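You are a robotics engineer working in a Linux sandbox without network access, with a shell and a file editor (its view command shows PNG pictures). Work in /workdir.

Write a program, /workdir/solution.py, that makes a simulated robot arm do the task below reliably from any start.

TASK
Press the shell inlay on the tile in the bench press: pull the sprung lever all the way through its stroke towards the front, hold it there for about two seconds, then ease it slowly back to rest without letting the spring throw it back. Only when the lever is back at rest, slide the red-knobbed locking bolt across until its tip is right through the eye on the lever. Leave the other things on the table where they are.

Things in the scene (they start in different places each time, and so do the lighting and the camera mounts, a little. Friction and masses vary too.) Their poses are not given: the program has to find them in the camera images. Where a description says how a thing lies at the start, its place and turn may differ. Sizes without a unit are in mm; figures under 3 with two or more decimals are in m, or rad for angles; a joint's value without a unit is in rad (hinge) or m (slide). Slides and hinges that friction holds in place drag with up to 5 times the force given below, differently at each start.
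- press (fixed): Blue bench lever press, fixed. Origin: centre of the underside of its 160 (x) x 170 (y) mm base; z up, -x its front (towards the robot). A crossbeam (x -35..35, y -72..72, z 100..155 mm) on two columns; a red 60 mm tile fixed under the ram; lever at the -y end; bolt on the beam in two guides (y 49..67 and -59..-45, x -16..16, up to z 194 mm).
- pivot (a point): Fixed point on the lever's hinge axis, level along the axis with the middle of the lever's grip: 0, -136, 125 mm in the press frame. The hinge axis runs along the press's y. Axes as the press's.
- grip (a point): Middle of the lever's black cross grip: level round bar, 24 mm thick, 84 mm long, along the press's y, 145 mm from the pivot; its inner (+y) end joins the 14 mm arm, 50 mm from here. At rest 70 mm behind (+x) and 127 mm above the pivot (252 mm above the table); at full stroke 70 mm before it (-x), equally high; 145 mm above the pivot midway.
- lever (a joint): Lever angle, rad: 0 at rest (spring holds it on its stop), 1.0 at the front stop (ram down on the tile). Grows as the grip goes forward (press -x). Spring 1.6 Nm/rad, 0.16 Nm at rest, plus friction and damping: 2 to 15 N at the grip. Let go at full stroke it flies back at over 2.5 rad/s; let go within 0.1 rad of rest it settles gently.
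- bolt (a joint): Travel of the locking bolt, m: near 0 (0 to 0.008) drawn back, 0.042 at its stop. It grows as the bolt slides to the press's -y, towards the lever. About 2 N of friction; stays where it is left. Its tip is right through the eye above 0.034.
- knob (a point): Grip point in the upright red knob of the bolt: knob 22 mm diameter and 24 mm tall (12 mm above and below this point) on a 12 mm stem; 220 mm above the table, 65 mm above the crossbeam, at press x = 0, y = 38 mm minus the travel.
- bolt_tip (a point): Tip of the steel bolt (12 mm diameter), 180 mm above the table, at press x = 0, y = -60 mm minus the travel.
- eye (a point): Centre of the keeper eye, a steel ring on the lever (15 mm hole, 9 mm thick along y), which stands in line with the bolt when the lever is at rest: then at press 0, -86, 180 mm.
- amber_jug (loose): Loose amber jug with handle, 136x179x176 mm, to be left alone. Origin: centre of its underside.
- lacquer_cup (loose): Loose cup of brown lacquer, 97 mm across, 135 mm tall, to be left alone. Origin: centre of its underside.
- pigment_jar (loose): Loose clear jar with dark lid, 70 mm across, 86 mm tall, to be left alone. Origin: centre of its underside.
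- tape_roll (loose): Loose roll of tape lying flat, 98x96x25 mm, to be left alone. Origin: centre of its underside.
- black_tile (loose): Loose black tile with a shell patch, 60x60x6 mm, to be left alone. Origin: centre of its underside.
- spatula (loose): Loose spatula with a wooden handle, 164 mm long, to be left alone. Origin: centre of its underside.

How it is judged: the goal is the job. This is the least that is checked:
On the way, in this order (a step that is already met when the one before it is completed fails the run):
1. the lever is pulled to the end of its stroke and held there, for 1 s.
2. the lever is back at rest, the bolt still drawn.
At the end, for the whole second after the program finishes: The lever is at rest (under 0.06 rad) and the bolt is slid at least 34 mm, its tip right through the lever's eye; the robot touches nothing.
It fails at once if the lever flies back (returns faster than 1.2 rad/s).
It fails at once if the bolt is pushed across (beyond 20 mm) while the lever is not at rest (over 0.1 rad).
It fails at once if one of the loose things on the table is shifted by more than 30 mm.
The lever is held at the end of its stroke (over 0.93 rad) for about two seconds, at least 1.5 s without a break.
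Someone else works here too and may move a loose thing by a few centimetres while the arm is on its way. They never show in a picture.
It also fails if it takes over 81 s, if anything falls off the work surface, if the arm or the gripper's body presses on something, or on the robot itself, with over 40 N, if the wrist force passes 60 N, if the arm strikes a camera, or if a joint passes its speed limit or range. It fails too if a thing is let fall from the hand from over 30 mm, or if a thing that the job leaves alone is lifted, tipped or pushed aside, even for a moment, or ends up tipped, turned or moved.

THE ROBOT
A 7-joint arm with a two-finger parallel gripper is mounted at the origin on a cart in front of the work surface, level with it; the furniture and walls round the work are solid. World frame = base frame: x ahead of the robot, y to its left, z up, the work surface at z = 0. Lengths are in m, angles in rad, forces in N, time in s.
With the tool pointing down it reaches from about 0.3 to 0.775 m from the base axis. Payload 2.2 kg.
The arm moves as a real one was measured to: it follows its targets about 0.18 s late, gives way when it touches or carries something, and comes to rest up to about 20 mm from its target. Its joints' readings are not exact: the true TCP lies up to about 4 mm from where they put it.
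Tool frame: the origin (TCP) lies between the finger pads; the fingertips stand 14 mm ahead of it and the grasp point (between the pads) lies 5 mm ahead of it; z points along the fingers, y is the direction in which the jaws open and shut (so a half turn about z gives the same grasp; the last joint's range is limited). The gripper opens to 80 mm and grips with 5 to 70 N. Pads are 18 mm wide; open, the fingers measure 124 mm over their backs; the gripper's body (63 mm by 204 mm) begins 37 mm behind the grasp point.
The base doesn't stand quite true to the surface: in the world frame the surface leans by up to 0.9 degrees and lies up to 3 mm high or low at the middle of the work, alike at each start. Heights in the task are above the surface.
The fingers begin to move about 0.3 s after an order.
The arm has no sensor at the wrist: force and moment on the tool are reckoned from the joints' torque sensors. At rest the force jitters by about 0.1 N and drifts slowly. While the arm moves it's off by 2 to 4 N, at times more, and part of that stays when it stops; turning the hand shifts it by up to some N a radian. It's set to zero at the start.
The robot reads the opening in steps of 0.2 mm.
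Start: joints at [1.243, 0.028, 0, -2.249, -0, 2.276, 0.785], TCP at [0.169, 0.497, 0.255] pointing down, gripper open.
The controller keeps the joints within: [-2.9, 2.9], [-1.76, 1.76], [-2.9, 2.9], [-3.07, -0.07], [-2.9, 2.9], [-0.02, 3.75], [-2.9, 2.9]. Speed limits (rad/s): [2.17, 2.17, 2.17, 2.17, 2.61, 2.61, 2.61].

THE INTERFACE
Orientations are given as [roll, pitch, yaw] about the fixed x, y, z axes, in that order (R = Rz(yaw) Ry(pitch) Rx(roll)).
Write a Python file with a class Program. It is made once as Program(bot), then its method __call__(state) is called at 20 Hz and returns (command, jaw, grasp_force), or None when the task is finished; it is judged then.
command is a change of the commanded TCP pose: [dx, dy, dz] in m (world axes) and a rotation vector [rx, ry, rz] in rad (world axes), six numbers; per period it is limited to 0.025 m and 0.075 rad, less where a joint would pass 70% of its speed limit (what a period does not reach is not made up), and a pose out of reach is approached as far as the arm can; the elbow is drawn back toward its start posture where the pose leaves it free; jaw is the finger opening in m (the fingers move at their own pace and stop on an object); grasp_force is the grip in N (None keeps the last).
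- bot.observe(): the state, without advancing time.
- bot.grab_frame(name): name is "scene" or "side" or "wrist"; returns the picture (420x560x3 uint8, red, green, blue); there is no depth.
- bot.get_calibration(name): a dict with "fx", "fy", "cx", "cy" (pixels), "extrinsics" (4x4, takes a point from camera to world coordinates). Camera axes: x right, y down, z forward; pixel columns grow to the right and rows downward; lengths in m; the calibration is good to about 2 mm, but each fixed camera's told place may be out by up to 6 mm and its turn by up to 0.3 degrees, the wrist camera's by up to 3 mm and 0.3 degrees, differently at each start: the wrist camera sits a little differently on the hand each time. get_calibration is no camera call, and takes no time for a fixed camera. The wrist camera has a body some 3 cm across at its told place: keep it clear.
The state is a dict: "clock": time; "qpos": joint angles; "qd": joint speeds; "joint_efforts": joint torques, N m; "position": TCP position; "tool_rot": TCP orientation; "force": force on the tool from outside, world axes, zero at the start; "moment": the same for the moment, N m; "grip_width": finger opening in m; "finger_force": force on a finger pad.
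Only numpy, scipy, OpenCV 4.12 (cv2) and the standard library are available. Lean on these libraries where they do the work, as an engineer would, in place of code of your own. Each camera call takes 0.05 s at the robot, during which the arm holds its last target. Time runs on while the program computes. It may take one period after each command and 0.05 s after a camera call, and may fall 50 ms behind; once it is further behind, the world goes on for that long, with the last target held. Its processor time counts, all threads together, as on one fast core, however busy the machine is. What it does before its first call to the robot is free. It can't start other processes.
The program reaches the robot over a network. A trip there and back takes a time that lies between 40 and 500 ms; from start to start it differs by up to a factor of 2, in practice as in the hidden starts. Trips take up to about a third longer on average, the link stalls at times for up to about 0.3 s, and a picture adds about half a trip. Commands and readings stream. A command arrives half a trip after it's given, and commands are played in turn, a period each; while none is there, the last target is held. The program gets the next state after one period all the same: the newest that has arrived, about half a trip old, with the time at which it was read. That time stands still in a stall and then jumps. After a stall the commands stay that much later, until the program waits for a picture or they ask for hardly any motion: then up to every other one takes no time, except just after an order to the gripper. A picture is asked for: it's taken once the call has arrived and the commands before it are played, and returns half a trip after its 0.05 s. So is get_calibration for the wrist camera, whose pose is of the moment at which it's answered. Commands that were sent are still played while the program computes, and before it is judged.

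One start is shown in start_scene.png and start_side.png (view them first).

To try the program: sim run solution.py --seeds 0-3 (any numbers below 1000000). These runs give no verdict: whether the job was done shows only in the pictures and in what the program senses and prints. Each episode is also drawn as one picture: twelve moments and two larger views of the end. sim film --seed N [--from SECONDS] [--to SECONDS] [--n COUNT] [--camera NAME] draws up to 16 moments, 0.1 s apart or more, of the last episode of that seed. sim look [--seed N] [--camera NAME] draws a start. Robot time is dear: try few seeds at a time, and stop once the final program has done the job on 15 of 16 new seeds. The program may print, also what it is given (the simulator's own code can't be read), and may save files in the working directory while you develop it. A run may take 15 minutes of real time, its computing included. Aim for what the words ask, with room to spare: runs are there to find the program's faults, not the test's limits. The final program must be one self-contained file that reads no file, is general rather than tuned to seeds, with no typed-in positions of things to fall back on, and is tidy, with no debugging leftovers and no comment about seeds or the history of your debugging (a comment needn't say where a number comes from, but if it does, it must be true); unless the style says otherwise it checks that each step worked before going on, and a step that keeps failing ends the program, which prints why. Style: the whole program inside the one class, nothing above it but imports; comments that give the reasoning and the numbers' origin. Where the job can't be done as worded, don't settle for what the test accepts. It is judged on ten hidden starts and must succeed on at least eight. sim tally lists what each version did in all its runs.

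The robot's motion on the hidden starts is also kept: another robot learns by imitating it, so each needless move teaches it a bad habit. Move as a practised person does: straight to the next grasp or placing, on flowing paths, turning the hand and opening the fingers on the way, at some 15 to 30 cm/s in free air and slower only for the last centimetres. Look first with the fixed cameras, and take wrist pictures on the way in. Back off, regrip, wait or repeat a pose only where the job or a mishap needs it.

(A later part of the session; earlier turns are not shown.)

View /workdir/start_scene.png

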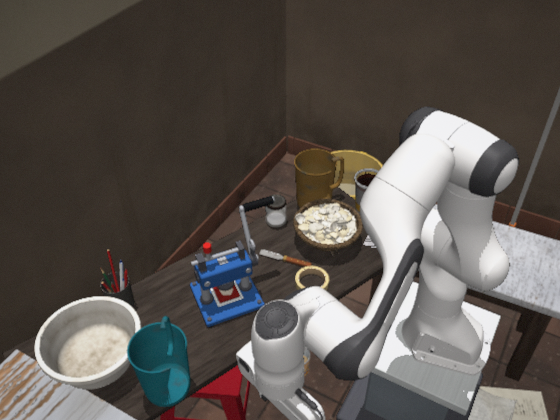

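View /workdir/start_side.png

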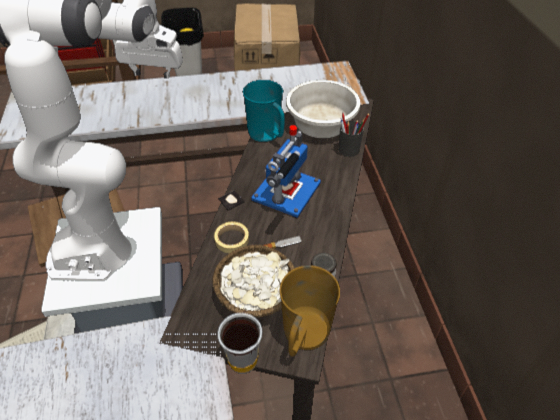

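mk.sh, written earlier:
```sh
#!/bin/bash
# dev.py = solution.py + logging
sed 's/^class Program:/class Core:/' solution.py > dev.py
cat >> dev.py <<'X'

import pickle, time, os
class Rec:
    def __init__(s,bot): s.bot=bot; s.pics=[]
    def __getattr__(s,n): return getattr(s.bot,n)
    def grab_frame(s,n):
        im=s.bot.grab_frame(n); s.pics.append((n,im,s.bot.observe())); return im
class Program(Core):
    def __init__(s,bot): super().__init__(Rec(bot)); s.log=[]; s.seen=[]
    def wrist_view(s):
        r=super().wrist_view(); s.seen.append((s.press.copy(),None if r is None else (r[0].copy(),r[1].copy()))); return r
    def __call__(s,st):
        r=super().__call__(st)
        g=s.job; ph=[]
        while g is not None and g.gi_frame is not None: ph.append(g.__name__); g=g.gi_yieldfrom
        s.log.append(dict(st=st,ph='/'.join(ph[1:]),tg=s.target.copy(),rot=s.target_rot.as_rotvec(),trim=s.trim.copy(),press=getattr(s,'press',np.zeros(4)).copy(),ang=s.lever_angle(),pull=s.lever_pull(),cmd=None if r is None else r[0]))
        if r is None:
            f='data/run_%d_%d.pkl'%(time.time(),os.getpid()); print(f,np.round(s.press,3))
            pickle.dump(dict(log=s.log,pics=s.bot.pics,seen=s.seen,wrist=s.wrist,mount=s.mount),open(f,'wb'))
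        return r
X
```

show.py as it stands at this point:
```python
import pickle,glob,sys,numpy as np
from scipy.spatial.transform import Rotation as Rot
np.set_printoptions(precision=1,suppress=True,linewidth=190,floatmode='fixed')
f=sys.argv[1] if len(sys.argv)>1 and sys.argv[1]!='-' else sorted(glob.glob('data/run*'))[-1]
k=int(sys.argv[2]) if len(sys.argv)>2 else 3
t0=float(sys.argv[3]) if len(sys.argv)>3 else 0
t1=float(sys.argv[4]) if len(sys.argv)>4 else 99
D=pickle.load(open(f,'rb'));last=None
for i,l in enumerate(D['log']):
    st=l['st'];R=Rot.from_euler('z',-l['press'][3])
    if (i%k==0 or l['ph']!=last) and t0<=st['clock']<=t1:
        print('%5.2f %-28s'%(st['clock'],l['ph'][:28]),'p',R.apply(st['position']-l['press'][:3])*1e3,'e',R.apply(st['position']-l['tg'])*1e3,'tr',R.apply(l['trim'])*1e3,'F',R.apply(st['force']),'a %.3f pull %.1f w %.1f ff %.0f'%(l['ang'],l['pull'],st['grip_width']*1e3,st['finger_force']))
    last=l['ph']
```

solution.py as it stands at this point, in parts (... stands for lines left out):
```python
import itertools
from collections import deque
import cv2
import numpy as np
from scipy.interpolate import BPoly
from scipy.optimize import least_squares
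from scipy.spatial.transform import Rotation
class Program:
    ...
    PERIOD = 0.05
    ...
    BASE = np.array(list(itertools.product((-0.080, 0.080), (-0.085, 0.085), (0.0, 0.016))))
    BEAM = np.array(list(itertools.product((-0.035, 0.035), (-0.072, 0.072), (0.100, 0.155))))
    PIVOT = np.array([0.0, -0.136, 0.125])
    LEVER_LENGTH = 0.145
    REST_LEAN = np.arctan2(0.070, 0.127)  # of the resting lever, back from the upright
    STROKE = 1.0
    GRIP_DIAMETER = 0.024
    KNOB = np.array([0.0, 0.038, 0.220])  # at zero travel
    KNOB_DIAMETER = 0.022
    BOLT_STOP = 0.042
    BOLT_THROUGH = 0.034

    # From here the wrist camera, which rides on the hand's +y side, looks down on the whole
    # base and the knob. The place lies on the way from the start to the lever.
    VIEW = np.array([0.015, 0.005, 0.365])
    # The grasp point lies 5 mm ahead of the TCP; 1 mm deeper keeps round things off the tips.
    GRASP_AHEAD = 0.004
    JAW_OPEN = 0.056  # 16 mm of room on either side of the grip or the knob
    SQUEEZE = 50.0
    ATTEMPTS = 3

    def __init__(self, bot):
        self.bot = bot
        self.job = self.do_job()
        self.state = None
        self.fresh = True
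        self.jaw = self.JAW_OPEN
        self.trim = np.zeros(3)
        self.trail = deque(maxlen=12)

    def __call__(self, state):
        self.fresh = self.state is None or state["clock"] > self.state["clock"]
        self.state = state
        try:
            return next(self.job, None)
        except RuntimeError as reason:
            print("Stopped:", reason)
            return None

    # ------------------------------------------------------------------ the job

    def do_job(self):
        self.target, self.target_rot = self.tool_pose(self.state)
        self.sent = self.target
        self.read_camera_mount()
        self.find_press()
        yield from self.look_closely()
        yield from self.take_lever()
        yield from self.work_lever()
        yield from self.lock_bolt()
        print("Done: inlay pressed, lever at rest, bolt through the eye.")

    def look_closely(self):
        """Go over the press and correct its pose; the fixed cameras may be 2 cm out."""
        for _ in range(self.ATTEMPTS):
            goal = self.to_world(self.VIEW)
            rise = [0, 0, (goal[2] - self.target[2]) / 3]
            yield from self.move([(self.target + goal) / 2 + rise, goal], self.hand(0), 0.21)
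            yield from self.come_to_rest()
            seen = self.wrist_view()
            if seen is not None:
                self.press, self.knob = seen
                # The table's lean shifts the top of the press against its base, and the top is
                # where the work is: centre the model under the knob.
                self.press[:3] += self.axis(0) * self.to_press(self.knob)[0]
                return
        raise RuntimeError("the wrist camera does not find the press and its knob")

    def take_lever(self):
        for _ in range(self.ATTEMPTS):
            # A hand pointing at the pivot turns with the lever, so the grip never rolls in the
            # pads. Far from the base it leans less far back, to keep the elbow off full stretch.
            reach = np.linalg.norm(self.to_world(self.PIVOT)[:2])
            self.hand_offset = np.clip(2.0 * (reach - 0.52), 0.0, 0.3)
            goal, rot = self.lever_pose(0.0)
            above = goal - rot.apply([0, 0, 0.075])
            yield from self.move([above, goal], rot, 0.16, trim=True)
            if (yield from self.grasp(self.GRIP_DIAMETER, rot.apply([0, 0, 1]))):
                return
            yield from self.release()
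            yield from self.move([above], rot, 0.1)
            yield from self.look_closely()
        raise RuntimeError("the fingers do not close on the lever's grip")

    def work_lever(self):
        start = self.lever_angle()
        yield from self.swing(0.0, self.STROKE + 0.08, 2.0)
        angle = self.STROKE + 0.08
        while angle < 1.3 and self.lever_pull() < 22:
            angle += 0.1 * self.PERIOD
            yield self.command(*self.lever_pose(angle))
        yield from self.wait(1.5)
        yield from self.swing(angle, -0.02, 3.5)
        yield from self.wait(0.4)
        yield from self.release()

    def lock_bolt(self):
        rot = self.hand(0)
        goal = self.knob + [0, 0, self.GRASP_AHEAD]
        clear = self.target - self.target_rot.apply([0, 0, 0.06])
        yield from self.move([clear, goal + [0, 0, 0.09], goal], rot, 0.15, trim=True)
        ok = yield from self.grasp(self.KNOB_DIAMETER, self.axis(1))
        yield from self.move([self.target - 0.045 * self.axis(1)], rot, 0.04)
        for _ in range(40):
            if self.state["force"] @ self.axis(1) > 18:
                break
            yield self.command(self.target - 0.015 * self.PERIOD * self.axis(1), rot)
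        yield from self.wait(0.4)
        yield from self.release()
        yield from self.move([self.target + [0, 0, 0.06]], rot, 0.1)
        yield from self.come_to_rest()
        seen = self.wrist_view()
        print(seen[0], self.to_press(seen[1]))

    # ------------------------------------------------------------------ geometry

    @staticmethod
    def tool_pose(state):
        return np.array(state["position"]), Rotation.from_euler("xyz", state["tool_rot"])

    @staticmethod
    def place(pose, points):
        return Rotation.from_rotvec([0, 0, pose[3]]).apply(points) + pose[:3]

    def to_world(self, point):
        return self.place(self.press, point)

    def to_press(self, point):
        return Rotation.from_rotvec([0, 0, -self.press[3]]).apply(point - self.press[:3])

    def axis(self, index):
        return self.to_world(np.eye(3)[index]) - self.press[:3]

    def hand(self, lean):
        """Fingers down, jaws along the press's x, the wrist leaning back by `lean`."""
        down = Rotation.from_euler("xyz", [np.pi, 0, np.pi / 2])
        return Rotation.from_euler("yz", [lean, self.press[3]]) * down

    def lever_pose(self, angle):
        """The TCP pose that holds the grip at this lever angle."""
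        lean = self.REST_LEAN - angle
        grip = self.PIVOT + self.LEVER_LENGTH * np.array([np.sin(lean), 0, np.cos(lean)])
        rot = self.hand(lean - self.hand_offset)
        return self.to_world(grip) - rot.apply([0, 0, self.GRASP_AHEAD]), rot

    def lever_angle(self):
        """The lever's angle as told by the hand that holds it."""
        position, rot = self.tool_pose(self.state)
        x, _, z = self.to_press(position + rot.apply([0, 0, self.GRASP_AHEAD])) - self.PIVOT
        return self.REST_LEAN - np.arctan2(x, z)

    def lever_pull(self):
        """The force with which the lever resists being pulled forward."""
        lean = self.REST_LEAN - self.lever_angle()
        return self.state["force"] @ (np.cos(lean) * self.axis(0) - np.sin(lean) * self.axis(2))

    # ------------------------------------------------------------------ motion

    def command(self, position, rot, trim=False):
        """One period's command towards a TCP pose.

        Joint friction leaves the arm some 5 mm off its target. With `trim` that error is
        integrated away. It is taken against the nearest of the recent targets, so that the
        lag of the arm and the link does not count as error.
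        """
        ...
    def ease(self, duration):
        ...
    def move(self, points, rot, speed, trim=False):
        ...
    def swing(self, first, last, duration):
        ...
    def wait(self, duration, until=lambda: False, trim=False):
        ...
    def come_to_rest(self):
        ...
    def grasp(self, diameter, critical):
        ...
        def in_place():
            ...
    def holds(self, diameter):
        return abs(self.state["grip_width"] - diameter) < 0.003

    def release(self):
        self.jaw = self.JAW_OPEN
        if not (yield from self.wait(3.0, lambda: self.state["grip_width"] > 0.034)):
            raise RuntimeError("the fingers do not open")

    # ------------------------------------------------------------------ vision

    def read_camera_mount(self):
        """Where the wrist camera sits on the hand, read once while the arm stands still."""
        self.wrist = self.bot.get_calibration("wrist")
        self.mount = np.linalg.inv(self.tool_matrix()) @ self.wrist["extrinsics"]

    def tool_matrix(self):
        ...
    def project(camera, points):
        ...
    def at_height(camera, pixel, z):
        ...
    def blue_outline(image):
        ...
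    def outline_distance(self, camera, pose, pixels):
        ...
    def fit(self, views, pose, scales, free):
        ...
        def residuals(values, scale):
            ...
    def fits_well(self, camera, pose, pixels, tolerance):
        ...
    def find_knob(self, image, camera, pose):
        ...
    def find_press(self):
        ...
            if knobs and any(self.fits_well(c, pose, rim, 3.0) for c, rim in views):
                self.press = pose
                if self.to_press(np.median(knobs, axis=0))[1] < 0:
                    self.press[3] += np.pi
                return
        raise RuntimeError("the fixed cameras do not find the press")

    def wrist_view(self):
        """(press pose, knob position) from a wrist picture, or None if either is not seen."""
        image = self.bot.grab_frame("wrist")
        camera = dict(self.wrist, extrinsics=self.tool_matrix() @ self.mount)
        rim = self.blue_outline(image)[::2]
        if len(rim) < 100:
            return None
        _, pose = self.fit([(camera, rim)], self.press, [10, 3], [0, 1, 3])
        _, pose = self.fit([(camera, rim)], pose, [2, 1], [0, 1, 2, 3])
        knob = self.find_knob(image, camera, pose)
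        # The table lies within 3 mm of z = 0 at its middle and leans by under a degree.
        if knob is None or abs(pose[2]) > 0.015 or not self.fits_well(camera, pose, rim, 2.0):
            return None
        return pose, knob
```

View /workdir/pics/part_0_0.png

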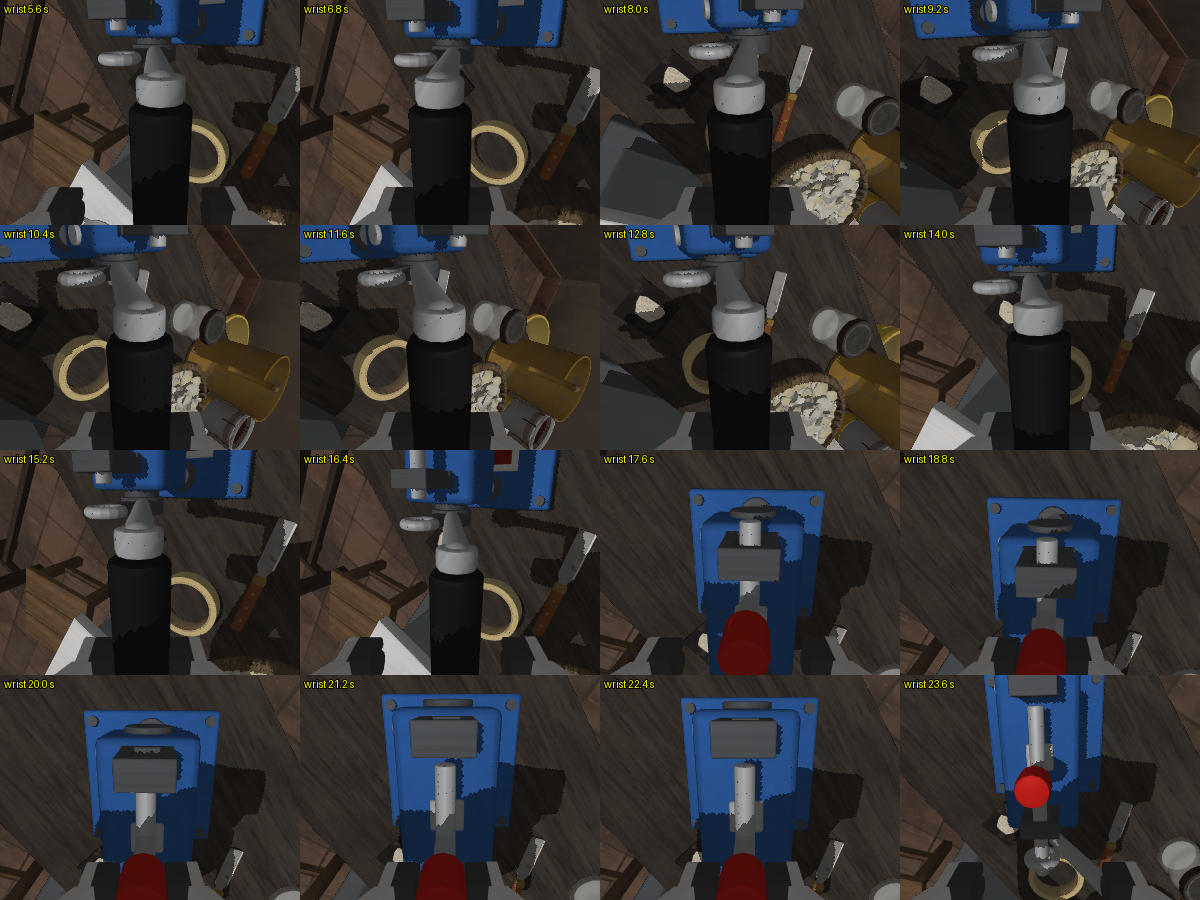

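```bash
cd /workdir; python3 - <<'E'
s=open('solution.py').read()
def between(a,b,new):
    global s
    i=s.index(a); j=s.index(b,i); s=s[:i]+new+s[j:]
between('    JAW_OPEN =','    # ------------------------------------------------------------------ geometry','''    JAW_OPEN = 0.056  # 16 mm of room on either side of the grip or the knob
    SQUEEZE = 50.0  # some three times the largest load, 15 N at the lever's grip
    # The arm yields roughly 1 mm a newton, so against the spring its target has to run ahead
    # of the grip by about this share of the way pulled.
    SPRING_LEAD = 0.12
    PUSH_LIMIT = 30.0  # twice the largest load, half the wrist's limit
    HOLD_TIME = 2.0
    ATTEMPTS = 3

    def __init__(self, bot):
        self.bot = bot
        self.job = self.do_job()
        self.history = deque(maxlen=20)
        self.jaw = self.JAW_OPEN
        self.trim = np.zeros(3)  # added to every target to make up for the arm's resting error

    def __call__(self, state):
        self.state = state
        # While the link stalls, the same reading comes again.
        self.fresh = not self.history or state["clock"] > self.history[-1]["clock"]
        if self.fresh:
            self.history.append(state)
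        try:
            return next(self.job, None)
        except RuntimeError as reason:
            print("Stopped:", reason)
            return None

    # ------------------------------------------------------------------ the job

    def do_job(self):
        self.target, self.target_rot = self.tool_pose(self.state)
        self.sent = self.target
        self.read_camera_mount()
        self.find_press()
        yield from self.look_closely()
        yield from self.take_lever()
        yield from self.work_lever()
        yield from self.lock_bolt()
        print("Done: inlay pressed, lever at rest, bolt through the eye.")

    def look_closely(self):
        """Go over the press and correct its pose; the fixed cameras may be 2 cm out."""
        for _ in range(self.ATTEMPTS):
            goal = self.to_world(self.VIEW)
            # Gaining height early clears the jugs and the press itself.
            rise = [0, 0, (goal[2] - self.target[2]) / 3]
            yield from self.move([(self.target + goal) / 2 + rise, goal], self.hand(0), 0.19)
            image, camera = yield from self.wrist_picture()
            seen = self.measure_press(image, camera)
            if seen is not None:
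                self.press, self.knob = seen
                # The table's lean shifts the top of the press against its base, and the top is
                # where the work is: centre the model under the knob.
                self.press[:3] += self.axis(0) * self.to_press(self.knob)[0]
                # The arm hangs below its target by much the same amount all over the press.
                self.trim[2] += np.clip(goal[2] - self.bot.observe()["position"][2], -0.01, 0.01)
                return
        raise RuntimeError("the wrist camera does not find the press and its knob")

    def take_lever(self):
        for attempt in range(self.ATTEMPTS):
            if attempt:
                yield from self.look_closely()
            # A hand pointing at the pivot turns with the lever, so the grip does not roll in the
            # pads. Far from the base it leans less far back, to keep the elbow off full stretch.
            reach = np.linalg.norm(self.to_world(self.PIVOT)[:2])
            self.hand_offset = np.clip(2.0 * (reach - 0.52), 0.0, 0.3)
            goal, rot = self.lever_pose(0.0)
            along_fingers = rot.apply([0, 0, 1])
            above = goal - 0.075 * along_fingers
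            yield from self.move([above, goal], rot, 0.15)
            if (yield from self.grasp(self.GRIP_DIAMETER, along_fingers)):
                return
            yield from self.release()
            yield from self.move([above], rot, 0.1)
        raise RuntimeError("the fingers do not close on the lever's grip")

    def work_lever(self):
        """Pull to the stop, hold, ease back, and let go only when the lever is at rest."""
        length = self.LEVER_LENGTH
        held = False
        for _ in range(self.ATTEMPTS):
            way, on_stop = yield from self.push(
                self.pull_pose, lambda: (self.STROKE - self.lever_angle()) * length, 0.11)
            if on_stop:
                # The lever is on its stop about 0.3 s before that is noticed, and stays there
                # about 0.6 s into the return, while the arm unloads.
                end = self.state["clock"] + self.HOLD_TIME - 0.9
                stop_angle = self.lever_angle()
                yield from self.wait(2 * self.HOLD_TIME, lambda: self.state["clock"] >= end)
                held = self.lever_angle() > stop_angle - 0.02
            if not self.holds(self.GRIP_DIAMETER):
                raise RuntimeError("the lever's grip slipped out of the fingers")
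            yield from self.ease_back(way)
            if held:
                break
        yield from self.release()
        if not held:
            raise RuntimeError("the lever does not reach its front stop and stay there")

    def ease_back(self, way):
        # 3.4 s gives a peak of about 0.5 rad/s, well under the 1.2 that counts as flying back.
        # The target ends 4 mm past rest, as the arm stops short of its targets.
        t = self.ticks(3.4)
        for way in way + (-0.004 - way) * t * t * (3 - 2 * t):
            yield self.command(*self.pull_pose(way))
        # The last few hundredths of a radian are covered before the fingers begin to open.
        while self.lever_angle() > 0.04:
            way -= 0.015 * self.PERIOD
            if way < -0.03:
                raise RuntimeError("the lever does not come back to rest")
            yield self.command(*self.pull_pose(way))

    def lock_bolt(self):
        # The jaws stay along the press's x, which keeps the hand's long side clear of the lever.
        rot, across = self.hand(0), -self.axis(1)
        for _ in range(self.ATTEMPTS):
            goal = self.knob + [0, 0, self.GRASP_AHEAD]
            clear = self.target - self.target_rot.apply([0, 0, 0.06])
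            yield from self.move([clear, goal + [0, 0, 0.09], goal], rot, 0.14)
            if (yield from self.grasp(self.KNOB_DIAMETER, across)):
                start = self.state["position"]
                to_go = self.BOLT_STOP - self.bolt_travel()
                way, _ = yield from self.push(
                    lambda way: (goal + way * across, rot),
                    lambda: to_go - (self.state["position"] - start) @ across, 0.06)
                # Take the push off before the fingers open, or the arm springs after its target.
                self.jaw = self.JAW_OPEN
                slid = (self.state["position"] - start) @ across
                yield from self.move([goal + slid * across], rot, 0.12)
            yield from self.release()
            yield from self.move([self.target + [0, 0, 0.06]], rot, 0.1)
            image, camera = yield from self.wrist_picture()
            self.knob = self.find_knob(image, camera, self.press)
            if self.knob is None:
                yield from self.look_closely()
            if self.bolt_travel() > self.BOLT_THROUGH + 0.002:  # 2 mm for the camera's error
                return
        raise RuntimeError("the bolt does not go through the eye")

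''')
between('    def lever_pull(self):','    # ------------------------------------------------------------------ vision','''    def pull_pose(self, way):
        """The target after `way` metres of pull: the grip's pose plus a lead along its path."""
        angle = np.clip(way / (1 + self.SPRING_LEAD) / self.LEVER_LENGTH, 0, self.STROKE)
        position, rot = self.lever_pose(angle)
        lean = self.REST_LEAN - angle
        forward = np.sin(lean) * self.axis(2) - np.cos(lean) * self.axis(0)
        return position + (way - angle * self.LEVER_LENGTH) * forward, rot

    def bolt_travel(self):
        return self.KNOB[1] - self.to_press(self.knob)[1]

    # ------------------------------------------------------------------ motion

    def command(self, position, rot):
        """One period's command, which takes the target to this TCP pose."""
        step = np.r_[position + self.trim - self.sent, (rot * self.target_rot.inv()).as_rotvec()]
        self.target, self.target_rot, self.sent = position, rot, position + self.trim
        return step, self.jaw, self.SQUEEZE

    def ticks(self, duration):
        return np.linspace(0, 1, int(np.ceil(duration / self.PERIOD)) + 1)[1:]

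    def earlier(self, span):
        """The newest state that is at least `span` older than the present one."""
        then = self.state["clock"] - span
        return next((s for s in reversed(self.history) if s["clock"] <= then), self.history[0])

    def speed(self, span=0.09):
        past = self.earlier(span)
        elapsed = max(self.state["clock"] - past["clock"], span)
        return np.linalg.norm(self.state["position"] - past["position"]) / elapsed

    def move(self, points, rot, speed):
        """Follow the Bezier curve with these control points at a mean `speed`, turning to `rot`."""
        curve = BPoly(np.array([self.target, *points])[:, None, :], [0, 1])
        u = np.linspace(0, 1, 100)
        length = np.r_[0, np.cumsum(np.linalg.norm(np.diff(curve(u), axis=0), axis=1))]
        first = self.target_rot
        turn = (rot * first.inv()).as_rotvec()
        t = self.ticks(max(length[-1] / speed, np.linalg.norm(turn) / 0.6, 0.3))
        # Quickest a third of the way in, with a long run-out so that the arm does not overshoot.
        for s in 1 - (1 - t) ** 3 * (1 + 3 * t):
            position = curve(np.interp(s * length[-1], length, u))
            yield self.command(position, Rotation.from_rotvec(s * turn) * first)

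    def push(self, pose_at, remaining, top_speed):
        """Drive the held part onto its stop; returns the target's way and whether it got there.

        How far the arm yields is not known, so the target runs on, slowing as the measured
        `remaining` way shrinks, until the hand stands still where the stop should be. The force
        reading is several newtons out and serves only as a guard.
        """
        way, speed = 0.0, 0.0
        longest = 1.2 * remaining() + 0.07
        force_before = self.state["force"]
        while way < longest:
            blocked = np.linalg.norm(self.state["force"] - force_before) > self.PUSH_LIMIT
            near = remaining() < 0.007  # as far as the pictures can place the stop
            if blocked or (near and self.speed(0.24) < 0.003):
                return way, near
            speed = min(speed + 0.3 * self.PERIOD, top_speed, max(2.0 * remaining(), 0.02))
            way += speed * self.PERIOD
            yield self.command(*pose_at(way))
        return way, False

    def wait(self, duration, until):
        """Keep the target until the condition holds (True) or the time is up (False)."""
        for _ in self.ticks(duration):
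            if until():
                return True
            yield self.command(self.target, self.target_rot)
        return until()

    def grasp(self, diameter, critical):
        """Close on a round part and tell whether it is held.

        Joint friction leaves the arm some 5 mm off its target. That matters only along the
        `critical` direction, in which the part has to meet the 18 mm pads; it is trimmed away
        once the arm has slowed. The fingers are late by 0.3 s, so they get their order early.
        """
        for _ in self.ticks(4.0):
            error = self.target - self.state["position"]
            width = self.state["grip_width"]
            touching = width < diameter + 0.012
            if self.fresh and self.speed() < 0.03 and not touching:
                # Across that direction, only an error that eats up the jaws' room is trimmed.
                wanted = error if np.linalg.norm(error) > 0.012 else (error @ critical) * critical
                self.trim = np.clip(self.trim + 2.0 * self.PERIOD * wanted, -0.025, 0.025)
            if self.speed() < 0.05 and abs(error @ critical) < 0.004 and error @ error < 0.014 ** 2:
                self.jaw = 0.0
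            if self.state["finger_force"] > 0.6 * self.SQUEEZE or width < diameter / 2:
                break
            yield self.command(self.target, self.target_rot)
        return self.holds(diameter)

    def holds(self, diameter):
        return abs(self.state["grip_width"] - diameter) < 0.003

    def release(self):
        self.jaw = self.JAW_OPEN
        free = self.GRIP_DIAMETER + 0.006  # the fingers open on as the arm sets off
        if not (yield from self.wait(3.0, lambda: self.state["grip_width"] > free)):
            raise RuntimeError("the fingers do not open")

''')
s=s[:s.index('    def wrist_view(self):')]+'''    def wrist_picture(self):
        """The picture and its camera. The pose is read a little later, so the arm must be slow."""
        yield from self.wait(1.5, lambda: self.speed() < 0.025)
        image = self.bot.grab_frame("wrist")
        return image, dict(self.wrist, extrinsics=self.tool_matrix() @ self.mount)

    def measure_press(self, image, camera):
        """(press pose, knob position) from a wrist picture, or None if either is not seen."""
        rim = self.blue_outline(image)[::2]
        if len(rim) < 100:
            return None
        _, pose = self.fit([(camera, rim)], self.press, [10, 3], [0, 1, 3])
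        _, pose = self.fit([(camera, rim)], pose, [2, 1], [0, 1, 2, 3])
        knob = self.find_knob(image, camera, pose)
        # The table lies within 3 mm of z = 0 at its middle and leans by under a degree.
        if knob is None or abs(pose[2]) > 0.015 or not self.fits_well(camera, pose, rim, 2.0):
            return None
        return pose, knob
'''
open('solution.py','w').write(s)
m=open('mk.sh').read()
m=m.replace("def wrist_view(s):\n        r=super().wrist_view(); s.seen.append((s.press.copy(),","def measure_press(s,im,c):\n        r=super().measure_press(im,c); s.seen.append((s.press.copy(),c,").replace("pull=s.lever_pull()","pull=0,knob=getattr(s,'knob',None)").replace("print(f,np.round(s.press,3))","print(f,np.round(s.press,3),'travel',s.bolt_travel())")
open('mk.sh','w').write(m)
E
sed -i "s/'a %.3f pull %.1f w %.1f ff %.0f'%(l\['ang'\],l\['pull'\],/'r',np.degrees(R.apply((Rot.from_euler('xyz',st['tool_rot'])*Rot.from_rotvec(l['rot']).inv()).as_rotvec())),'a %.3f w %.1f ff %.0f'%(l['ang'],/" show.py
./mk.sh; sim run dev.py --seeds 1; python3 show.py - 3 2.5
```

```text
seed 1: ran (21.46 s, 0.07 s of it while the program computed)
  peaks (forces smoothed over 0.04 s; joint_speed as a share of its limit): {'wrist_N': 29.71, 'joint_speed': 0.39}
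  printed:
    Done: inlay pressed, lever at rest, bolt through the eye.
    data/run_1799217730_1442.pkl [ 0.518  0.237  0.003 -0.376] travel 0.038605613147000055
seed 1 drawn, picture: /workdir/pics/film_14_1.png
1 run
 2.55 look_closely/move            p [-79.2  23.4 352.4] e [-72.9  12.6 -10.5] tr [0.0 0.0 0.0] F [-1.7  1.7 -0.6] r [ 1.2 -0.7 -1.1] a 0.844 w 56.1 ff 0
 2.70 look_closely/move            p [-49.2  15.3 355.8] e [-54.7   7.7  -8.3] tr [0.0 0.0 0.0] F [-1.7  1.8 -0.7] r [ 0.8 -1.1 -1.0] a 0.717 w 56.1 ff 0
 2.84 look_closely/move            p [-26.9  10.2 357.6] e [-38.9   4.4  -7.1] tr [0.0 0.0 0.0] F [-2.0  2.0 -0.9] r [ 0.5 -1.2 -0.9] a 0.621 w 56.1 ff 0
 3.00 look_closely/move            p [ -8.3   6.1 359.0] e [-22.9   1.0  -5.9] tr [0.0 0.0 0.0] F [-2.3  0.9 -0.6] r [ 0.4 -1.2 -0.9] a 0.539 w 56.1 ff 0
 3.14 look_closely/move            p [  3.1   3.5 359.9] e [-11.9  -1.5  -5.1] tr [0.0 0.0 0.0] F [-1.9  2.5 -0.0] r [ 0.3 -1.2 -1.0] a 0.490 w 56.1 ff 0
 3.21 look_closely/wrist_picture/w p [  6.8   2.7 360.2] e [-8.2 -2.3 -4.8] tr [0.0 0.0 0.0] F [-1.3  1.7  0.1] r [ 0.2 -1.2 -1.0] a 0.474 w 56.1 ff 0
 3.30 look_closely/wrist_picture/w p [ 10.2   2.2 360.5] e [-4.8 -2.8 -4.5] tr [0.0 0.0 0.0] F [-1.7  1.4  0.0] r [ 0.2 -1.2 -1.0] a 0.459 w 56.1 ff 0
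 3.40 take_lever/move              p [ 15.1  15.3 357.5] e [-3.6 -1.6 -4.0] tr [0.0 0.0 4.1] F [-2.4  1.4  0.3] r [ 0.2 -1.4 -1.0] a 0.437 w 56.1 ff 0
 3.77 take_lever/move              p [ 15.2  16.6 357.8] e [-5.5  3.2 -2.8] tr [0.0 0.0 4.1] F [-1.7  1.8 -0.7] r [ 0.3 -1.8 -0.8] a 0.437 w 56.1 ff 0
 3.93 take_lever/move              p [ 15.2  16.6 357.8] e [-17.3  23.8   3.1] tr [0.0 0.0 4.1] F [-1.7  1.8 -0.5] r [ 0.4 -5.1 -0.5] a 0.437 w 56.1 ff 0
 4.08 take_lever/move              p [ 15.5  15.5 358.7] e [-33.4  52.8  14.1] tr [0.0 0.0 4.1] F [-2.2  3.5 -1.5] r [ 0.3 -9.7 -0.0] a 0.436 w 56.1 ff 0
 4.22 take_lever/move              p [ 19.4   5.8 358.4] e [-45.8  75.9  27.7] tr [0.0 0.0 4.1] F [-1.8  4.0 -1.0] r [  0.2 -13.2   0.4] a 0.420 w 56.1 ff 0
 4.38 take_lever/move              p [ 32.6 -19.2 352.5] e [-44.8  81.0  39.4] tr [0.0 0.0 4.1] F [-3.1  3.5 -1.6] r [  0.1 -14.4   0.6] a 0.360 w 56.1 ff 0
 4.53 take_lever/move              p [ 48.0 -49.3 342.6] e [-34.3  73.0  50.2] tr [0.0 0.0 4.1] F [ 0.1  1.8 -2.0] r [ -0.0 -14.0   0.5] a 0.286 w 56.1 ff 0
 4.67 take_lever/move              p [ 63.2 -81.6 328.8] e [-16.3  51.4  55.5] tr [0.0 0.0 4.1] F [ 0.1  2.1 -0.6] r [ -0.2 -12.1   0.2] a 0.202 w 56.1 ff 0
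 4.82 take_lever/move              p [  74.8 -111.1  310.1] e [-0.0 24.6 48.9] tr [0.0 0.0 4.1] F [ 2.0  2.2 -0.1] r [-0.3 -9.2 -0.1] a 0.118 w 56.1 ff 0
 4.98 take_lever/move              p [  79.5 -132.4  286.4] e [ 7.2  3.6 30.2] tr [0.0 0.0 4.1] F [ 2.2 -1.0 -0.9] r [-0.5 -5.7 -0.6] a 0.045 w 56.1 ff 0
 5.13 take_lever/move              p [  78.2 -138.5  268.7] e [ 6.2 -2.5 13.2] tr [0.0 0.0 4.1] F [ 2.3  1.4 -0.1] r [-0.8 -3.2 -0.7] a 0.004 w 56.1 ff 0
 5.18 take_lever/grasp             p [  77.1 -138.5  264.3] e [ 5.2 -2.5  8.8] tr [0.0 0.0 4.1] F [1.5 1.5 0.3] r [-0.9 -2.6 -0.7] a -0.003 w 56.1 ff 0
 5.28 take_lever/grasp             p [  74.9 -137.2  258.2] e [ 2.9 -1.2  2.7] tr [0.0 0.0 4.1] F [ 1.7  2.3 -0.7] r [-1.0 -1.8 -0.6] a -0.009 w 56.1 ff 0
 5.42 take_lever/grasp             p [  72.9 -135.3  255.1] e [ 1.0  0.7 -0.4] tr [-0.0 -0.0  4.0] F [ 1.7  1.5 -0.0] r [-1.0 -1.3 -0.3] a -0.008 w 56.1 ff 0
 5.58 take_lever/grasp             p [  72.4 -134.7  254.7] e [ 0.5  1.3 -0.8] tr [ 0.0 -0.0  4.1] F [1.7 1.0 0.0] r [-0.7 -1.1 -0.3] a -0.006 w 56.1 ff 0
 5.72 take_lever/grasp             p [  72.4 -134.8  254.5] e [ 0.5  1.2 -1.0] tr [ 0.1 -0.0  4.3] F [1.4 0.9 0.2] r [-0.5 -0.9 -0.4] a -0.007 w 56.1 ff 0
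 5.88 take_lever/grasp             p [  72.3 -134.6  254.3] e [ 0.4  1.4 -1.2] tr [0.2 0.0 4.5] F [1.4 0.7 0.2] r [-0.3 -0.7 -0.4] a -0.007 w 55.6 ff 0
 6.03 take_lever/grasp             p [  72.0 -134.2  254.1] e [ 0.1  1.8 -1.4] tr [0.4 0.0 4.8] F [1.0 0.5 0.1] r [-0.1 -0.6 -0.4] a -0.006 w 43.6 ff 0
 6.17 take_lever/grasp             p [  72.1 -134.1  254.1] e [ 0.1  1.9 -1.4] tr [0.5 0.0 4.9] F [ 2.9  2.7 -1.6] r [ 0.1 -0.5 -0.4] a -0.006 w 28.6 ff 1
 6.28 work_lever/push              p [  72.1 -134.0  254.1] e [ 0.9  2.0 -1.7] tr [0.5 0.0 4.9] F [ 2.1  1.4 -0.5] r [ 0.3 -0.1 -0.4] a -0.006 w 23.4 ff 50
 6.33 work_lever/push              p [  72.2 -134.0  254.1] e [ 2.3  2.0 -2.5] tr [0.5 0.0 4.9] F [ 2.2  1.5 -0.9] r [ 0.3  0.4 -0.4] a -0.006 w 23.4 ff 50
 6.48 work_lever/push              p [  72.2 -134.0  254.1] e [10.6  2.0 -6.6] tr [0.5 0.0 4.9] F [ 2.4  1.5 -1.5] r [ 0.5  3.7 -0.4] a -0.006 w 23.4 ff 50
 6.62 work_lever/push              p [  72.2 -134.0  254.0] e [ 25.1   2.0 -12.4] tr [0.5 0.0 4.9] F [ 2.4  1.3 -1.6] r [ 0.7  9.1 -0.4] a -0.007 w 23.4 ff 50
 6.78 work_lever/push              p [  72.4 -133.8  254.1] e [ 41.6   2.2 -16.7] tr [0.5 0.0 4.9] F [ 1.1 -0.3 -0.4] r [ 0.5 14.3 -0.1] a -0.008 w 23.4 ff 50
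 6.92 work_lever/push              p [  67.4 -133.8  256.7] e [ 53.3   2.2 -16.8] tr [0.5 0.0 4.9] F [ 2.4  0.4 -2.8] r [ 0.3 17.6 -0.0] a 0.030 w 23.4 ff 50
 7.08 work_lever/push              p [  55.0 -133.9  261.9] e [ 57.8   2.1 -12.3] tr [0.5 0.0 4.9] F [ 3.9 -2.3 -4.6] r [ 0.1 18.2  0.1] a 0.121 w 23.4 ff 50
 7.23 work_lever/push              p [  40.1 -133.9  266.4] e [59.8  2.1 -6.6] tr [0.5 0.0 4.9] F [ 4.3 -2.8 -4.1] r [-0.0 18.0  0.3] a 0.227 w 23.4 ff 50
 7.38 work_lever/push              p [  25.4 -133.9  269.3] e [61.7  2.1 -0.7] tr [0.5 0.0 4.9] F [ 5.5 -3.2 -2.2] r [-0.1 18.0  0.4] a 0.329 w 23.4 ff 50
 7.52 work_lever/push              p [  10.6 -133.9  270.6] e [63.1  2.1  5.5] tr [0.5 0.0 4.9] F [ 4.2 -2.2 -1.3] r [-0.1 18.1  0.5] a 0.431 w 23.4 ff 50
 7.67 work_lever/push              p [  -6.0 -133.8  270.3] e [62.2  2.2 12.0] tr [0.5 0.0 4.9] F [ 7.8 -1.8 -1.4] r [-0.2 17.6  0.5] a 0.544 w 23.4 ff 50
 7.82 work_lever/push              p [ -20.9 -133.7  268.5] e [61.6  2.3 18.3] tr [0.5 0.0 4.9] F [ 9.2 -3.2  0.7] r [-0.3 17.6  0.6] a 0.648 w 23.4 ff 50
 7.97 work_lever/push              p [ -37.3 -133.7  264.7] e [55.5  2.3 20.5] tr [0.5 0.0 4.9] F [11.7 -3.8  1.3] r [-0.2 12.8  0.6] a 0.764 w 23.4 ff 50
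 8.13 work_lever/push              p [ -52.9 -133.8  259.1] e [46.1  2.2 18.3] tr [0.5 0.0 4.9] F [11.8 -2.3  2.1] r [-0.0  6.7  0.6] a 0.880 w 23.4 ff 50
 8.28 work_lever/push              p [ -65.4 -134.0  253.3] e [36.4  2.0 14.0] tr [0.5 0.0 4.9] F [18.5  1.0 -3.5] r [0.3 2.6 0.6] a 0.976 w 23.4 ff 50
 8.43 work_lever/push              p [ -68.0 -134.0  251.9] e [36.5  2.0 14.0] tr [0.5 0.0 4.9] F [23.2  1.8 -1.8] r [0.6 1.3 0.7] a 0.996 w 23.4 ff 50
 8.58 work_lever/wait              p [ -68.2 -134.0  251.8] e [38.0  2.0 14.8] tr [0.5 0.0 4.9] F [24.7  1.3 -1.5] r [0.6 1.2 0.6] a 0.998 w 23.4 ff 50
 8.72 work_lever/wait              p [ -68.4 -134.0  251.7] e [37.8  2.0 14.7] tr [0.5 0.0 4.9] F [26.4  1.6 -1.5] r [0.6 1.2 0.6] a 1.000 w 23.4 ff 50
 8.88 work_lever/wait              p [ -68.6 -134.0  251.5] e [37.6  2.0 14.6] tr [0.5 0.0 4.9] F [27.7  1.7 -1.3] r [0.6 1.1 0.6] a 1.001 w 23.4 ff 50
 9.03 work_lever/wait              p [ -68.6 -134.0  251.5] e [37.6  2.0 14.6] tr [0.5 0.0 4.9] F [27.5  1.7 -1.4] r [0.6 1.0 0.6] a 1.001 w 23.4 ff 50
 9.18 work_lever/wait              p [ -68.7 -134.0  251.5] e [37.6  2.0 14.6] tr [0.5 0.0 4.9] F [27.4  1.7 -1.2] r [0.5 1.0 0.6] a 1.001 w 23.4 ff 50
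 9.32 work_lever/wait              p [ -68.7 -134.0  251.5] e [37.6  2.0 14.6] tr [0.5 0.0 4.9] F [27.0  1.9 -1.0] r [0.5 1.0 0.5] a 1.001 w 23.4 ff 50
 9.47 work_lever/wait              p [ -68.7 -134.0  251.5] e [37.6  2.0 14.6] tr [0.5 0.0 4.9] F [26.9  1.9 -0.9] r [0.5 0.9 0.5] a 1.002 w 23.4 ff 50
 9.62 work_lever/wait              p [ -68.7 -134.0  251.5] e [37.6  2.0 14.6] tr [0.5 0.0 4.9] F [26.6  2.0 -0.6] r [0.5 0.9 0.5] a 1.002 w 23.4 ff 50
 9.68 work_lever/ease_back         p [ -68.7 -134.0  251.5] e [37.5  2.0 14.5] tr [0.5 0.0 4.9] F [26.5  2.0 -0.6] r [0.5 0.9 0.5] a 1.002 w 23.4 ff 50
 9.78 work_lever/ease_back         p [ -68.7 -134.0  251.5] e [36.6  2.0 14.1] tr [0.5 0.0 4.9] F [26.3  2.0 -0.4] r [0.5 0.9 0.5] a 1.002 w 23.4 ff 50
 9.93 work_lever/ease_back         p [ -68.7 -134.0  251.5] e [33.9  2.0 12.6] tr [0.5 0.0 4.9] F [26.0  1.9 -0.2] r [0.5 0.8 0.5] a 1.002 w 23.4 ff 50
10.08 work_lever/ease_back         p [ -68.7 -134.0  251.5] e [29.6  2.0 10.3] tr [0.5 0.0 4.9] F [25.9  1.9 -0.2] r [0.5 0.8 0.5] a 1.002 w 23.4 ff 50
10.23 work_lever/ease_back         p [ -68.7 -134.0  251.5] e [23.8  2.0  7.1] tr [0.5 0.0 4.9] F [25.5  2.2 -0.5] r [0.5 0.8 0.5] a 1.002 w 23.4 ff 50
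10.38 work_lever/ease_back         p [ -68.6 -134.1  251.5] e [17.0  1.9  3.3] tr [0.5 0.0 4.9] F [24.3  3.9 -1.5] r [0.5 0.5 0.5] a 1.001 w 23.4 ff 50
10.53 work_lever/ease_back         p [ -68.3 -134.1  251.7] e [ 9.2  1.9 -1.6] tr [0.5 0.0 4.9] F [22.7  6.6 -4.2] r [ 0.6 -2.8  0.5] a 0.998 w 23.4 ff 50
10.68 work_lever/ease_back         p [ -68.0 -134.2  251.9] e [ 0.3  1.8 -6.4] tr [0.5 0.0 4.9] F [21.4  8.6 -7.1] r [ 0.7 -6.3  0.4] a 0.996 w 23.4 ff 50
10.82 work_lever/ease_back         p [ -67.2 -134.2  252.3] e [ -9.3   1.8 -10.7] tr [0.5 0.0 4.9] F [16.7  8.5 -7.6] r [ 1.1 -9.6  0.5] a 0.990 w 23.4 ff 50
10.98 work_lever/ease_back         p [ -61.7 -134.1  255.2] e [-15.1   1.9 -11.9] tr [0.5 0.0 4.9] F [14.9  9.5 -9.7] r [  1.3 -11.2   0.6] a 0.946 w 23.4 ff 50
11.13 work_lever/ease_back         p [ -53.3 -134.1  259.0] e [-18.8   1.9 -11.4] tr [0.5 0.0 4.9] F [ 12.9   9.0 -10.9] r [  1.2 -12.2   0.5] a 0.883 w 23.4 ff 50
11.28 work_lever/ease_back         p [ -44.2 -134.0  262.5] e [-22.2   2.0 -10.2] tr [0.5 0.0 4.9] F [11.3  6.6 -9.6] r [  1.1 -13.0   0.4] a 0.815 w 23.4 ff 50
11.43 work_lever/ease_back         p [ -34.9 -134.0  265.4] e [-25.7   2.0  -8.6] tr [0.5 0.0 4.9] F [10.3  7.3 -8.4] r [  1.0 -13.8   0.3] a 0.747 w 23.4 ff 50
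11.57 work_lever/ease_back         p [ -24.4 -134.1  267.8] e [-27.9   1.9  -6.3] tr [0.5 0.0 4.9] F [ 9.3  7.5 -8.3] r [  0.9 -14.1   0.3] a 0.673 w 23.4 ff 50
11.72 work_lever/ease_back         p [ -13.5 -134.1  269.6] e [-29.3   1.9  -3.7] tr [0.5 0.0 4.9] F [ 7.5  6.6 -8.4] r [  0.7 -14.2   0.2] a 0.597 w 23.4 ff 50
11.88 work_lever/ease_back         p [  -2.3 -134.2  270.5] e [-29.8   1.8  -1.0] tr [0.5 0.0 4.9] F [ 6.5  4.8 -7.7] r [  0.6 -13.9   0.1] a 0.520 w 23.4 ff 50
12.02 work_lever/ease_back         p [   8.1 -134.2  270.6] e [-30.2   1.8   1.5] tr [0.5 0.0 4.9] F [ 6.8  4.0 -6.6] r [  0.4 -13.7   0.0] a 0.448 w 23.4 ff 50
12.18 work_lever/ease_back         p [  19.4 -134.2  269.9] e [-28.6   1.8   3.8] tr [0.5 0.0 4.9] F [ 5.7  4.2 -6.0] r [  0.2 -12.9  -0.0] a 0.371 w 23.4 ff 50
12.33 work_lever/ease_back         p [  30.2 -134.2  268.4] e [-26.2   1.8   5.5] tr [0.5 0.0 4.9] F [ 4.5  3.5 -3.7] r [  0.1 -11.7  -0.1] a 0.296 w 23.4 ff 50
12.48 work_lever/ease_back         p [  39.8 -134.2  266.3] e [-23.7   1.8   6.5] tr [0.5 0.0 4.9] F [ 2.9  3.8 -2.3] r [ -0.1 -10.6  -0.1] a 0.229 w 23.4 ff 50
12.63 work_lever/ease_back         p [  48.5 -134.2  263.9] e [-20.5   1.8   6.8] tr [0.5 0.0 4.9] F [ 1.7  4.8 -1.1] r [-0.2 -9.3 -0.2] a 0.167 w 23.4 ff 50
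12.77 work_lever/ease_back         p [  55.3 -134.2  261.6] e [-17.5   1.8   6.6] tr [0.5 0.0 4.9] F [ 0.4  4.1 -1.3] r [-0.3 -7.7 -0.2] a 0.118 w 23.4 ff 50
12.93 work_lever/ease_back         p [  62.2 -134.1  258.9] e [-12.8   1.9   5.1] tr [0.5 0.0 4.9] F [ 1.6  4.5 -2.3] r [-0.4 -4.9 -0.3] a 0.068 w 23.4 ff 50
13.07 work_lever/release/wait      p [  67.3 -134.1  256.6] e [-8.1  1.9  3.0] tr [0.5 0.0 4.9] F [ 1.6  3.6 -1.4] r [-0.5 -2.8 -0.3] a 0.030 w 23.4 ff 50
13.23 work_lever/release/wait      p [  70.6 -134.0  255.0] e [-4.8  2.0  1.5] tr [0.5 0.0 4.9] F [ 0.2  2.7 -0.5] r [-0.6 -1.6 -0.3] a 0.006 w 23.4 ff 50
13.38 work_lever/release/wait      p [  71.5 -133.9  254.6] e [-3.9  2.1  1.0] tr [0.5 0.0 4.9] F [ 0.5  2.5 -0.6] r [-0.6 -1.3 -0.3] a -0.001 w 23.4 ff 50
13.53 work_lever/release/wait      p [  71.6 -133.9  254.5] e [-3.8  2.1  1.0] tr [0.5 0.0 4.9] F [ 0.6  2.5 -0.8] r [-0.5 -1.2 -0.3] a -0.002 w 23.4 ff 50
13.68 lock_bolt/move               p [  72.0 -134.6  254.4] e [-4.0  1.4 -0.2] tr [0.5 0.0 4.9] F [ 0.4  1.7 -1.3] r [-0.4 -0.9 -0.4] a -0.005 w 31.8 ff 0
13.82 lock_bolt/move               p [  72.7 -135.8  254.4] e [ -7.6  -4.8 -13.6] tr [0.5 0.0 4.9] F [ 0.7  2.1 -2.0] r [-0.3  0.9 -0.6] a -0.009 w 45.6 ff 0
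13.98 lock_bolt/move               p [  72.9 -136.2  254.4] e [ -3.0 -27.1 -29.2] tr [0.5 0.0 4.9] F [ 0.2  2.2 -2.3] r [-0.2  4.2 -0.7] a -0.010 w 55.4 ff 0
14.12 lock_bolt/move               p [  74.6 -134.7  256.7] e [ 11.7 -56.9 -34.7] tr [0.5 0.0 4.9] F [-0.1  1.0 -3.5] r [ 0.1  8.1 -0.6] a -0.012 w 56.1 ff 0
14.28 lock_bolt/move               p [  78.5 -124.5  267.8] e [ 32.2 -79.9 -24.1] tr [0.5 0.0 4.9] F [ 0.7 -0.7 -3.9] r [ 0.8 11.1  0.0] a -0.000 w 56.1 ff 0
14.43 lock_bolt/move               p [  74.8 -101.0  282.4] e [ 45.0 -87.3  -3.4] tr [0.5 0.0 4.9] F [ 1.0 -1.3 -4.3] r [ 1.3 12.7  0.2] a 0.059 w 56.1 ff 0
14.57 lock_bolt/move               p [ 64.8 -66.2 292.8] e [ 49.2 -77.7  19.2] tr [0.5 0.0 4.9] F [ 2.4  0.6 -1.8] r [ 1.2 12.3  0.4] a 0.135 w 56.1 ff 0
14.72 lock_bolt/move               p [ 47.1 -27.9 293.6] e [ 41.1 -56.0  36.2] tr [0.5 0.0 4.9] F [ 2.6  0.7 -0.0] r [ 1.0 10.8  0.7] a 0.231 w 56.1 ff 0
14.88 lock_bolt/move               p [ 28.9   3.4 285.2] e [ 27.4 -32.4  43.5] tr [0.5 0.0 4.9] F [ 0.4  1.8 -0.6] r [0.7 8.8 0.8] a 0.326 w 56.1 ff 0
15.03 lock_bolt/move               p [ 14.1  24.8 271.7] e [ 13.9 -13.2  41.0] tr [0.5 0.0 4.9] F [ 1.4 -0.4 -0.0] r [0.6 6.6 0.9] a 0.409 w 56.1 ff 0
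15.18 lock_bolt/move               p [  3.6  36.2 256.5] e [ 3.6 -2.1 31.2] tr [0.5 0.0 4.9] F [ 0.6 -0.4  1.0] r [0.6 4.3 0.8] a 0.478 w 56.1 ff 0
15.32 lock_bolt/move               p [ -0.4  39.8 243.5] e [-0.4  1.5 19.5] tr [0.5 0.0 4.9] F [ 0.3  0.5 -0.8] r [0.6 2.7 0.8] a 0.509 w 56.1 ff 0
15.43 lock_bolt/grasp              p [ -1.3  40.3 235.5] e [-1.3  2.0 11.5] tr [0.5 0.0 4.9] F [0.8 0.9 0.4] r [0.5 1.9 0.8] a 0.517 w 56.1 ff 0
15.47 lock_bolt/grasp              p [ -1.4  40.3 233.2] e [-1.4  2.0  9.2] tr [0.5 0.0 4.9] F [0.9 0.3 0.6] r [0.6 1.8 0.8] a 0.518 w 56.1 ff 0
15.62 lock_bolt/grasp              p [ -1.3  39.8 228.7] e [-1.3  1.5  4.7] tr [ 0.5 -0.1  4.9] F [ 0.3  0.0 -0.4] r [0.6 1.4 0.8] a 0.517 w 56.1 ff 0
15.78 lock_bolt/grasp              p [ -0.9  39.5 228.2] e [-0.9  1.2  4.2] tr [ 0.5 -0.5  4.9] F [-0.2  0.2 -0.3] r [0.6 1.2 0.8] a 0.513 w 56.1 ff 0
15.93 lock_bolt/grasp              p [ -0.7  39.5 228.2] e [-0.7  1.2  4.2] tr [ 0.5 -0.9  4.9] F [-0.5  0.3 -0.4] r [0.6 1.2 0.8] a 0.512 w 56.1 ff 0
16.07 lock_bolt/grasp              p [ -0.6  39.4 228.1] e [-0.6  1.1  4.1] tr [ 0.5 -1.2  4.9] F [-0.6  0.0 -0.2] r [0.5 1.2 0.8] a 0.511 w 54.9 ff 0
16.23 lock_bolt/grasp              p [ -0.4  39.2 228.1] e [-0.4  0.9  4.1] tr [ 0.5 -1.5  4.9] F [-0.8 -0.0 -0.1] r [0.5 1.1 0.7] a 0.508 w 42.0 ff 0
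16.38 lock_bolt/grasp              p [ -0.1  39.0 228.0] e [-0.1  0.7  4.0] tr [ 0.5 -1.6  4.9] F [-0.8 -0.1 -0.3] r [0.4 1.1 0.7] a 0.506 w 26.1 ff 0
16.43 lock_bolt/push               p [ -0.3  38.9 227.9] e [-0.3  1.4  3.9] tr [ 0.5 -1.6  4.9] F [-7.7 -3.2  4.2] r [0.4 1.1 0.7] a 0.507 w 21.3 ff 39
16.53 lock_bolt/push               p [ -0.5  39.0 227.9] e [-0.5  5.2  3.9] tr [ 0.5 -1.6  4.9] F [-2.5 -0.9  1.6] r [0.3 1.0 0.8] a 0.509 w 21.3 ff 50
16.68 lock_bolt/push               p [ -0.5  39.0 227.9] e [-0.5 14.2  3.9] tr [ 0.5 -1.6  4.9] F [-2.7 -1.2  2.4] r [0.3 1.0 0.8] a 0.509 w 21.3 ff 50
16.82 lock_bolt/push               p [ -0.4  39.0 227.9] e [-0.4 23.2  3.9] tr [ 0.5 -1.6  4.9] F [-3.3 -0.7  2.3] r [0.3 0.9 0.8] a 0.509 w 21.3 ff 50
16.98 lock_bolt/push               p [ -0.4  38.8 227.9] e [-0.4 32.0  3.9] tr [ 0.5 -1.6  4.9] F [-3.2  3.4  1.7] r [0.4 0.8 0.8] a 0.509 w 21.3 ff 50
17.13 lock_bolt/push               p [ -0.4  36.4 227.9] e [-0.4 38.6  3.9] tr [ 0.5 -1.6  4.9] F [-3.1  5.6  2.1] r [0.6 0.6 0.6] a 0.508 w 21.3 ff 50
17.28 lock_bolt/push               p [ -0.2  29.5 227.9] e [-0.2 40.7  3.9] tr [ 0.5 -1.6  4.9] F [-2.1  6.3  2.1] r [0.5 0.4 0.2] a 0.506 w 21.3 ff 50
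17.43 lock_bolt/push               p [  0.1  21.2 227.9] e [ 0.1 40.6  3.9] tr [ 0.5 -1.6  4.9] F [-0.9  6.4  1.3] r [0.4 0.3 0.1] a 0.503 w 21.3 ff 50
17.57 lock_bolt/push               p [  0.4  12.8 227.8] e [ 0.4 38.0  3.8] tr [ 0.5 -1.6  4.9] F [-0.8  6.9  1.3] r [0.3 0.2 0.1] a 0.500 w 21.3 ff 50
17.73 lock_bolt/push               p [  0.7   3.2 227.8] e [ 0.7 31.7  3.8] tr [ 0.5 -1.6  4.9] F [-0.9  7.4  1.0] r [0.2 0.1 0.2] a 0.497 w 21.3 ff 50
17.88 lock_bolt/push               p [  0.8  -1.1 227.8] e [ 0.8 30.5  3.8] tr [ 0.5 -1.6  4.9] F [ 1.1 15.3 -1.8] r [ 0.5 -0.1  0.2] a 0.496 w 21.3 ff 50
18.02 lock_bolt/push               p [  0.7  -1.0 227.7] e [ 0.7 33.5  3.7] tr [ 0.5 -1.6  4.9] F [ 0.5 15.4  0.8] r [ 0.8 -0.3  0.2] a 0.496 w 21.3 ff 50
18.07 lock_bolt/move               p [  0.7  -1.1 227.7] e [ 0.7 29.1  3.7] tr [ 0.5 -1.6  4.9] F [ 0.7 15.9  0.5] r [ 0.8 -0.4  0.2] a 0.497 w 21.3 ff 50
18.18 lock_bolt/move               p [  0.7  -1.1 227.7] e [ 0.7 10.9  3.7] tr [ 0.5 -1.6  4.9] F [ 1.0 16.7  0.6] r [ 0.9 -0.4  0.3] a 0.497 w 21.3 ff 50
18.32 lock_bolt/move               p [  0.7  -1.2 227.8] e [0.7 0.5 3.8] tr [ 0.5 -1.6  4.9] F [ 1.1 17.6  0.4] r [ 1.1 -0.5  0.2] a 0.497 w 21.3 ff 50
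18.38 lock_bolt/release/wait       p [  0.6  -1.2 227.8] e [0.6 0.5 3.8] tr [ 0.5 -1.6  4.9] F [ 1.0 17.9  0.6] r [ 1.2 -0.5  0.2] a 0.497 w 21.3 ff 50
18.48 lock_bolt/release/wait       p [  0.5  -1.1 227.8] e [0.5 0.6 3.8] tr [ 0.5 -1.6  4.9] F [ 2.4 15.3  0.6] r [ 1.2 -0.5  0.2] a 0.498 w 21.3 ff 50
18.62 lock_bolt/release/wait       p [  0.5  -0.8 227.8] e [0.5 1.0 3.8] tr [ 0.5 -1.6  4.9] F [-1.1  2.7  0.7] r [ 1.2 -0.6  0.3] a 0.498 w 22.5 ff 0
18.73 lock_bolt/move               p [ -0.0  -1.3 227.4] e [-0.0  0.4  1.5] tr [ 0.5 -1.6  4.9] F [-0.0  2.3  0.6] r [ 1.1 -0.4  0.3] a 0.504 w 31.3 ff 0
18.77 lock_bolt/move               p [ -0.1  -1.4 227.3] e [-0.1  0.3 -3.5] tr [ 0.5 -1.6  4.9] F [-0.1  2.6  0.7] r [ 1.1 -0.4  0.3] a 0.505 w 34.5 ff 0
18.93 lock_bolt/move               p [ -0.2  -1.5 227.3] e [ -0.2   0.2 -26.6] tr [ 0.5 -1.6  4.9] F [0.0 2.3 0.8] r [ 1.0 -0.3  0.3] a 0.506 w 50.4 ff 0
19.07 lock_bolt/move               p [ -0.3  -1.5 227.2] e [ -0.3   0.2 -47.0] tr [ 0.5 -1.6  4.9] F [0.3 2.0 0.8] r [ 1.0 -0.3  0.3] a 0.506 w 55.8 ff 0
19.23 lock_bolt/move               p [ -0.4  -1.6 229.5] e [ -0.4   0.1 -53.8] tr [ 0.5 -1.6  4.9] F [ 0.4  1.4 -0.9] r [ 0.8 -0.1  0.3] a 0.507 w 56.1 ff 0
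19.38 lock_bolt/wrist_picture/wait p [  0.6  -0.6 247.0] e [  0.6   1.1 -37.0] tr [ 0.5 -1.6  4.9] F [ 1.9  1.8 -2.6] r [0.6 0.0 0.3] a 0.499 w 56.1 ff 0
19.53 lock_bolt/wrist_picture/wait p [  0.9  -0.3 270.2] e [  0.9   1.4 -13.8] tr [ 0.5 -1.6  4.9] F [ 1.0 -0.4 -1.7] r [ 0.8 -0.1  0.3] a 0.497 w 56.1 ff 0
19.68 lock_bolt/wrist_picture/wait p [  0.3  -0.9 282.8] e [ 0.3  0.8 -1.2] tr [ 0.5 -1.6  4.9] F [-0.5  0.0 -0.2] r [ 0.9 -0.3  0.3] a 0.501 w 56.1 ff 0
19.78                              p [  0.1  -1.2 284.6] e [0.1 0.6 0.6] tr [ 0.5 -1.6  4.9] F [-0.4 -0.2 -1.5] r [ 1.0 -0.4  0.3] a 0.503 w 56.1 ff 0
```

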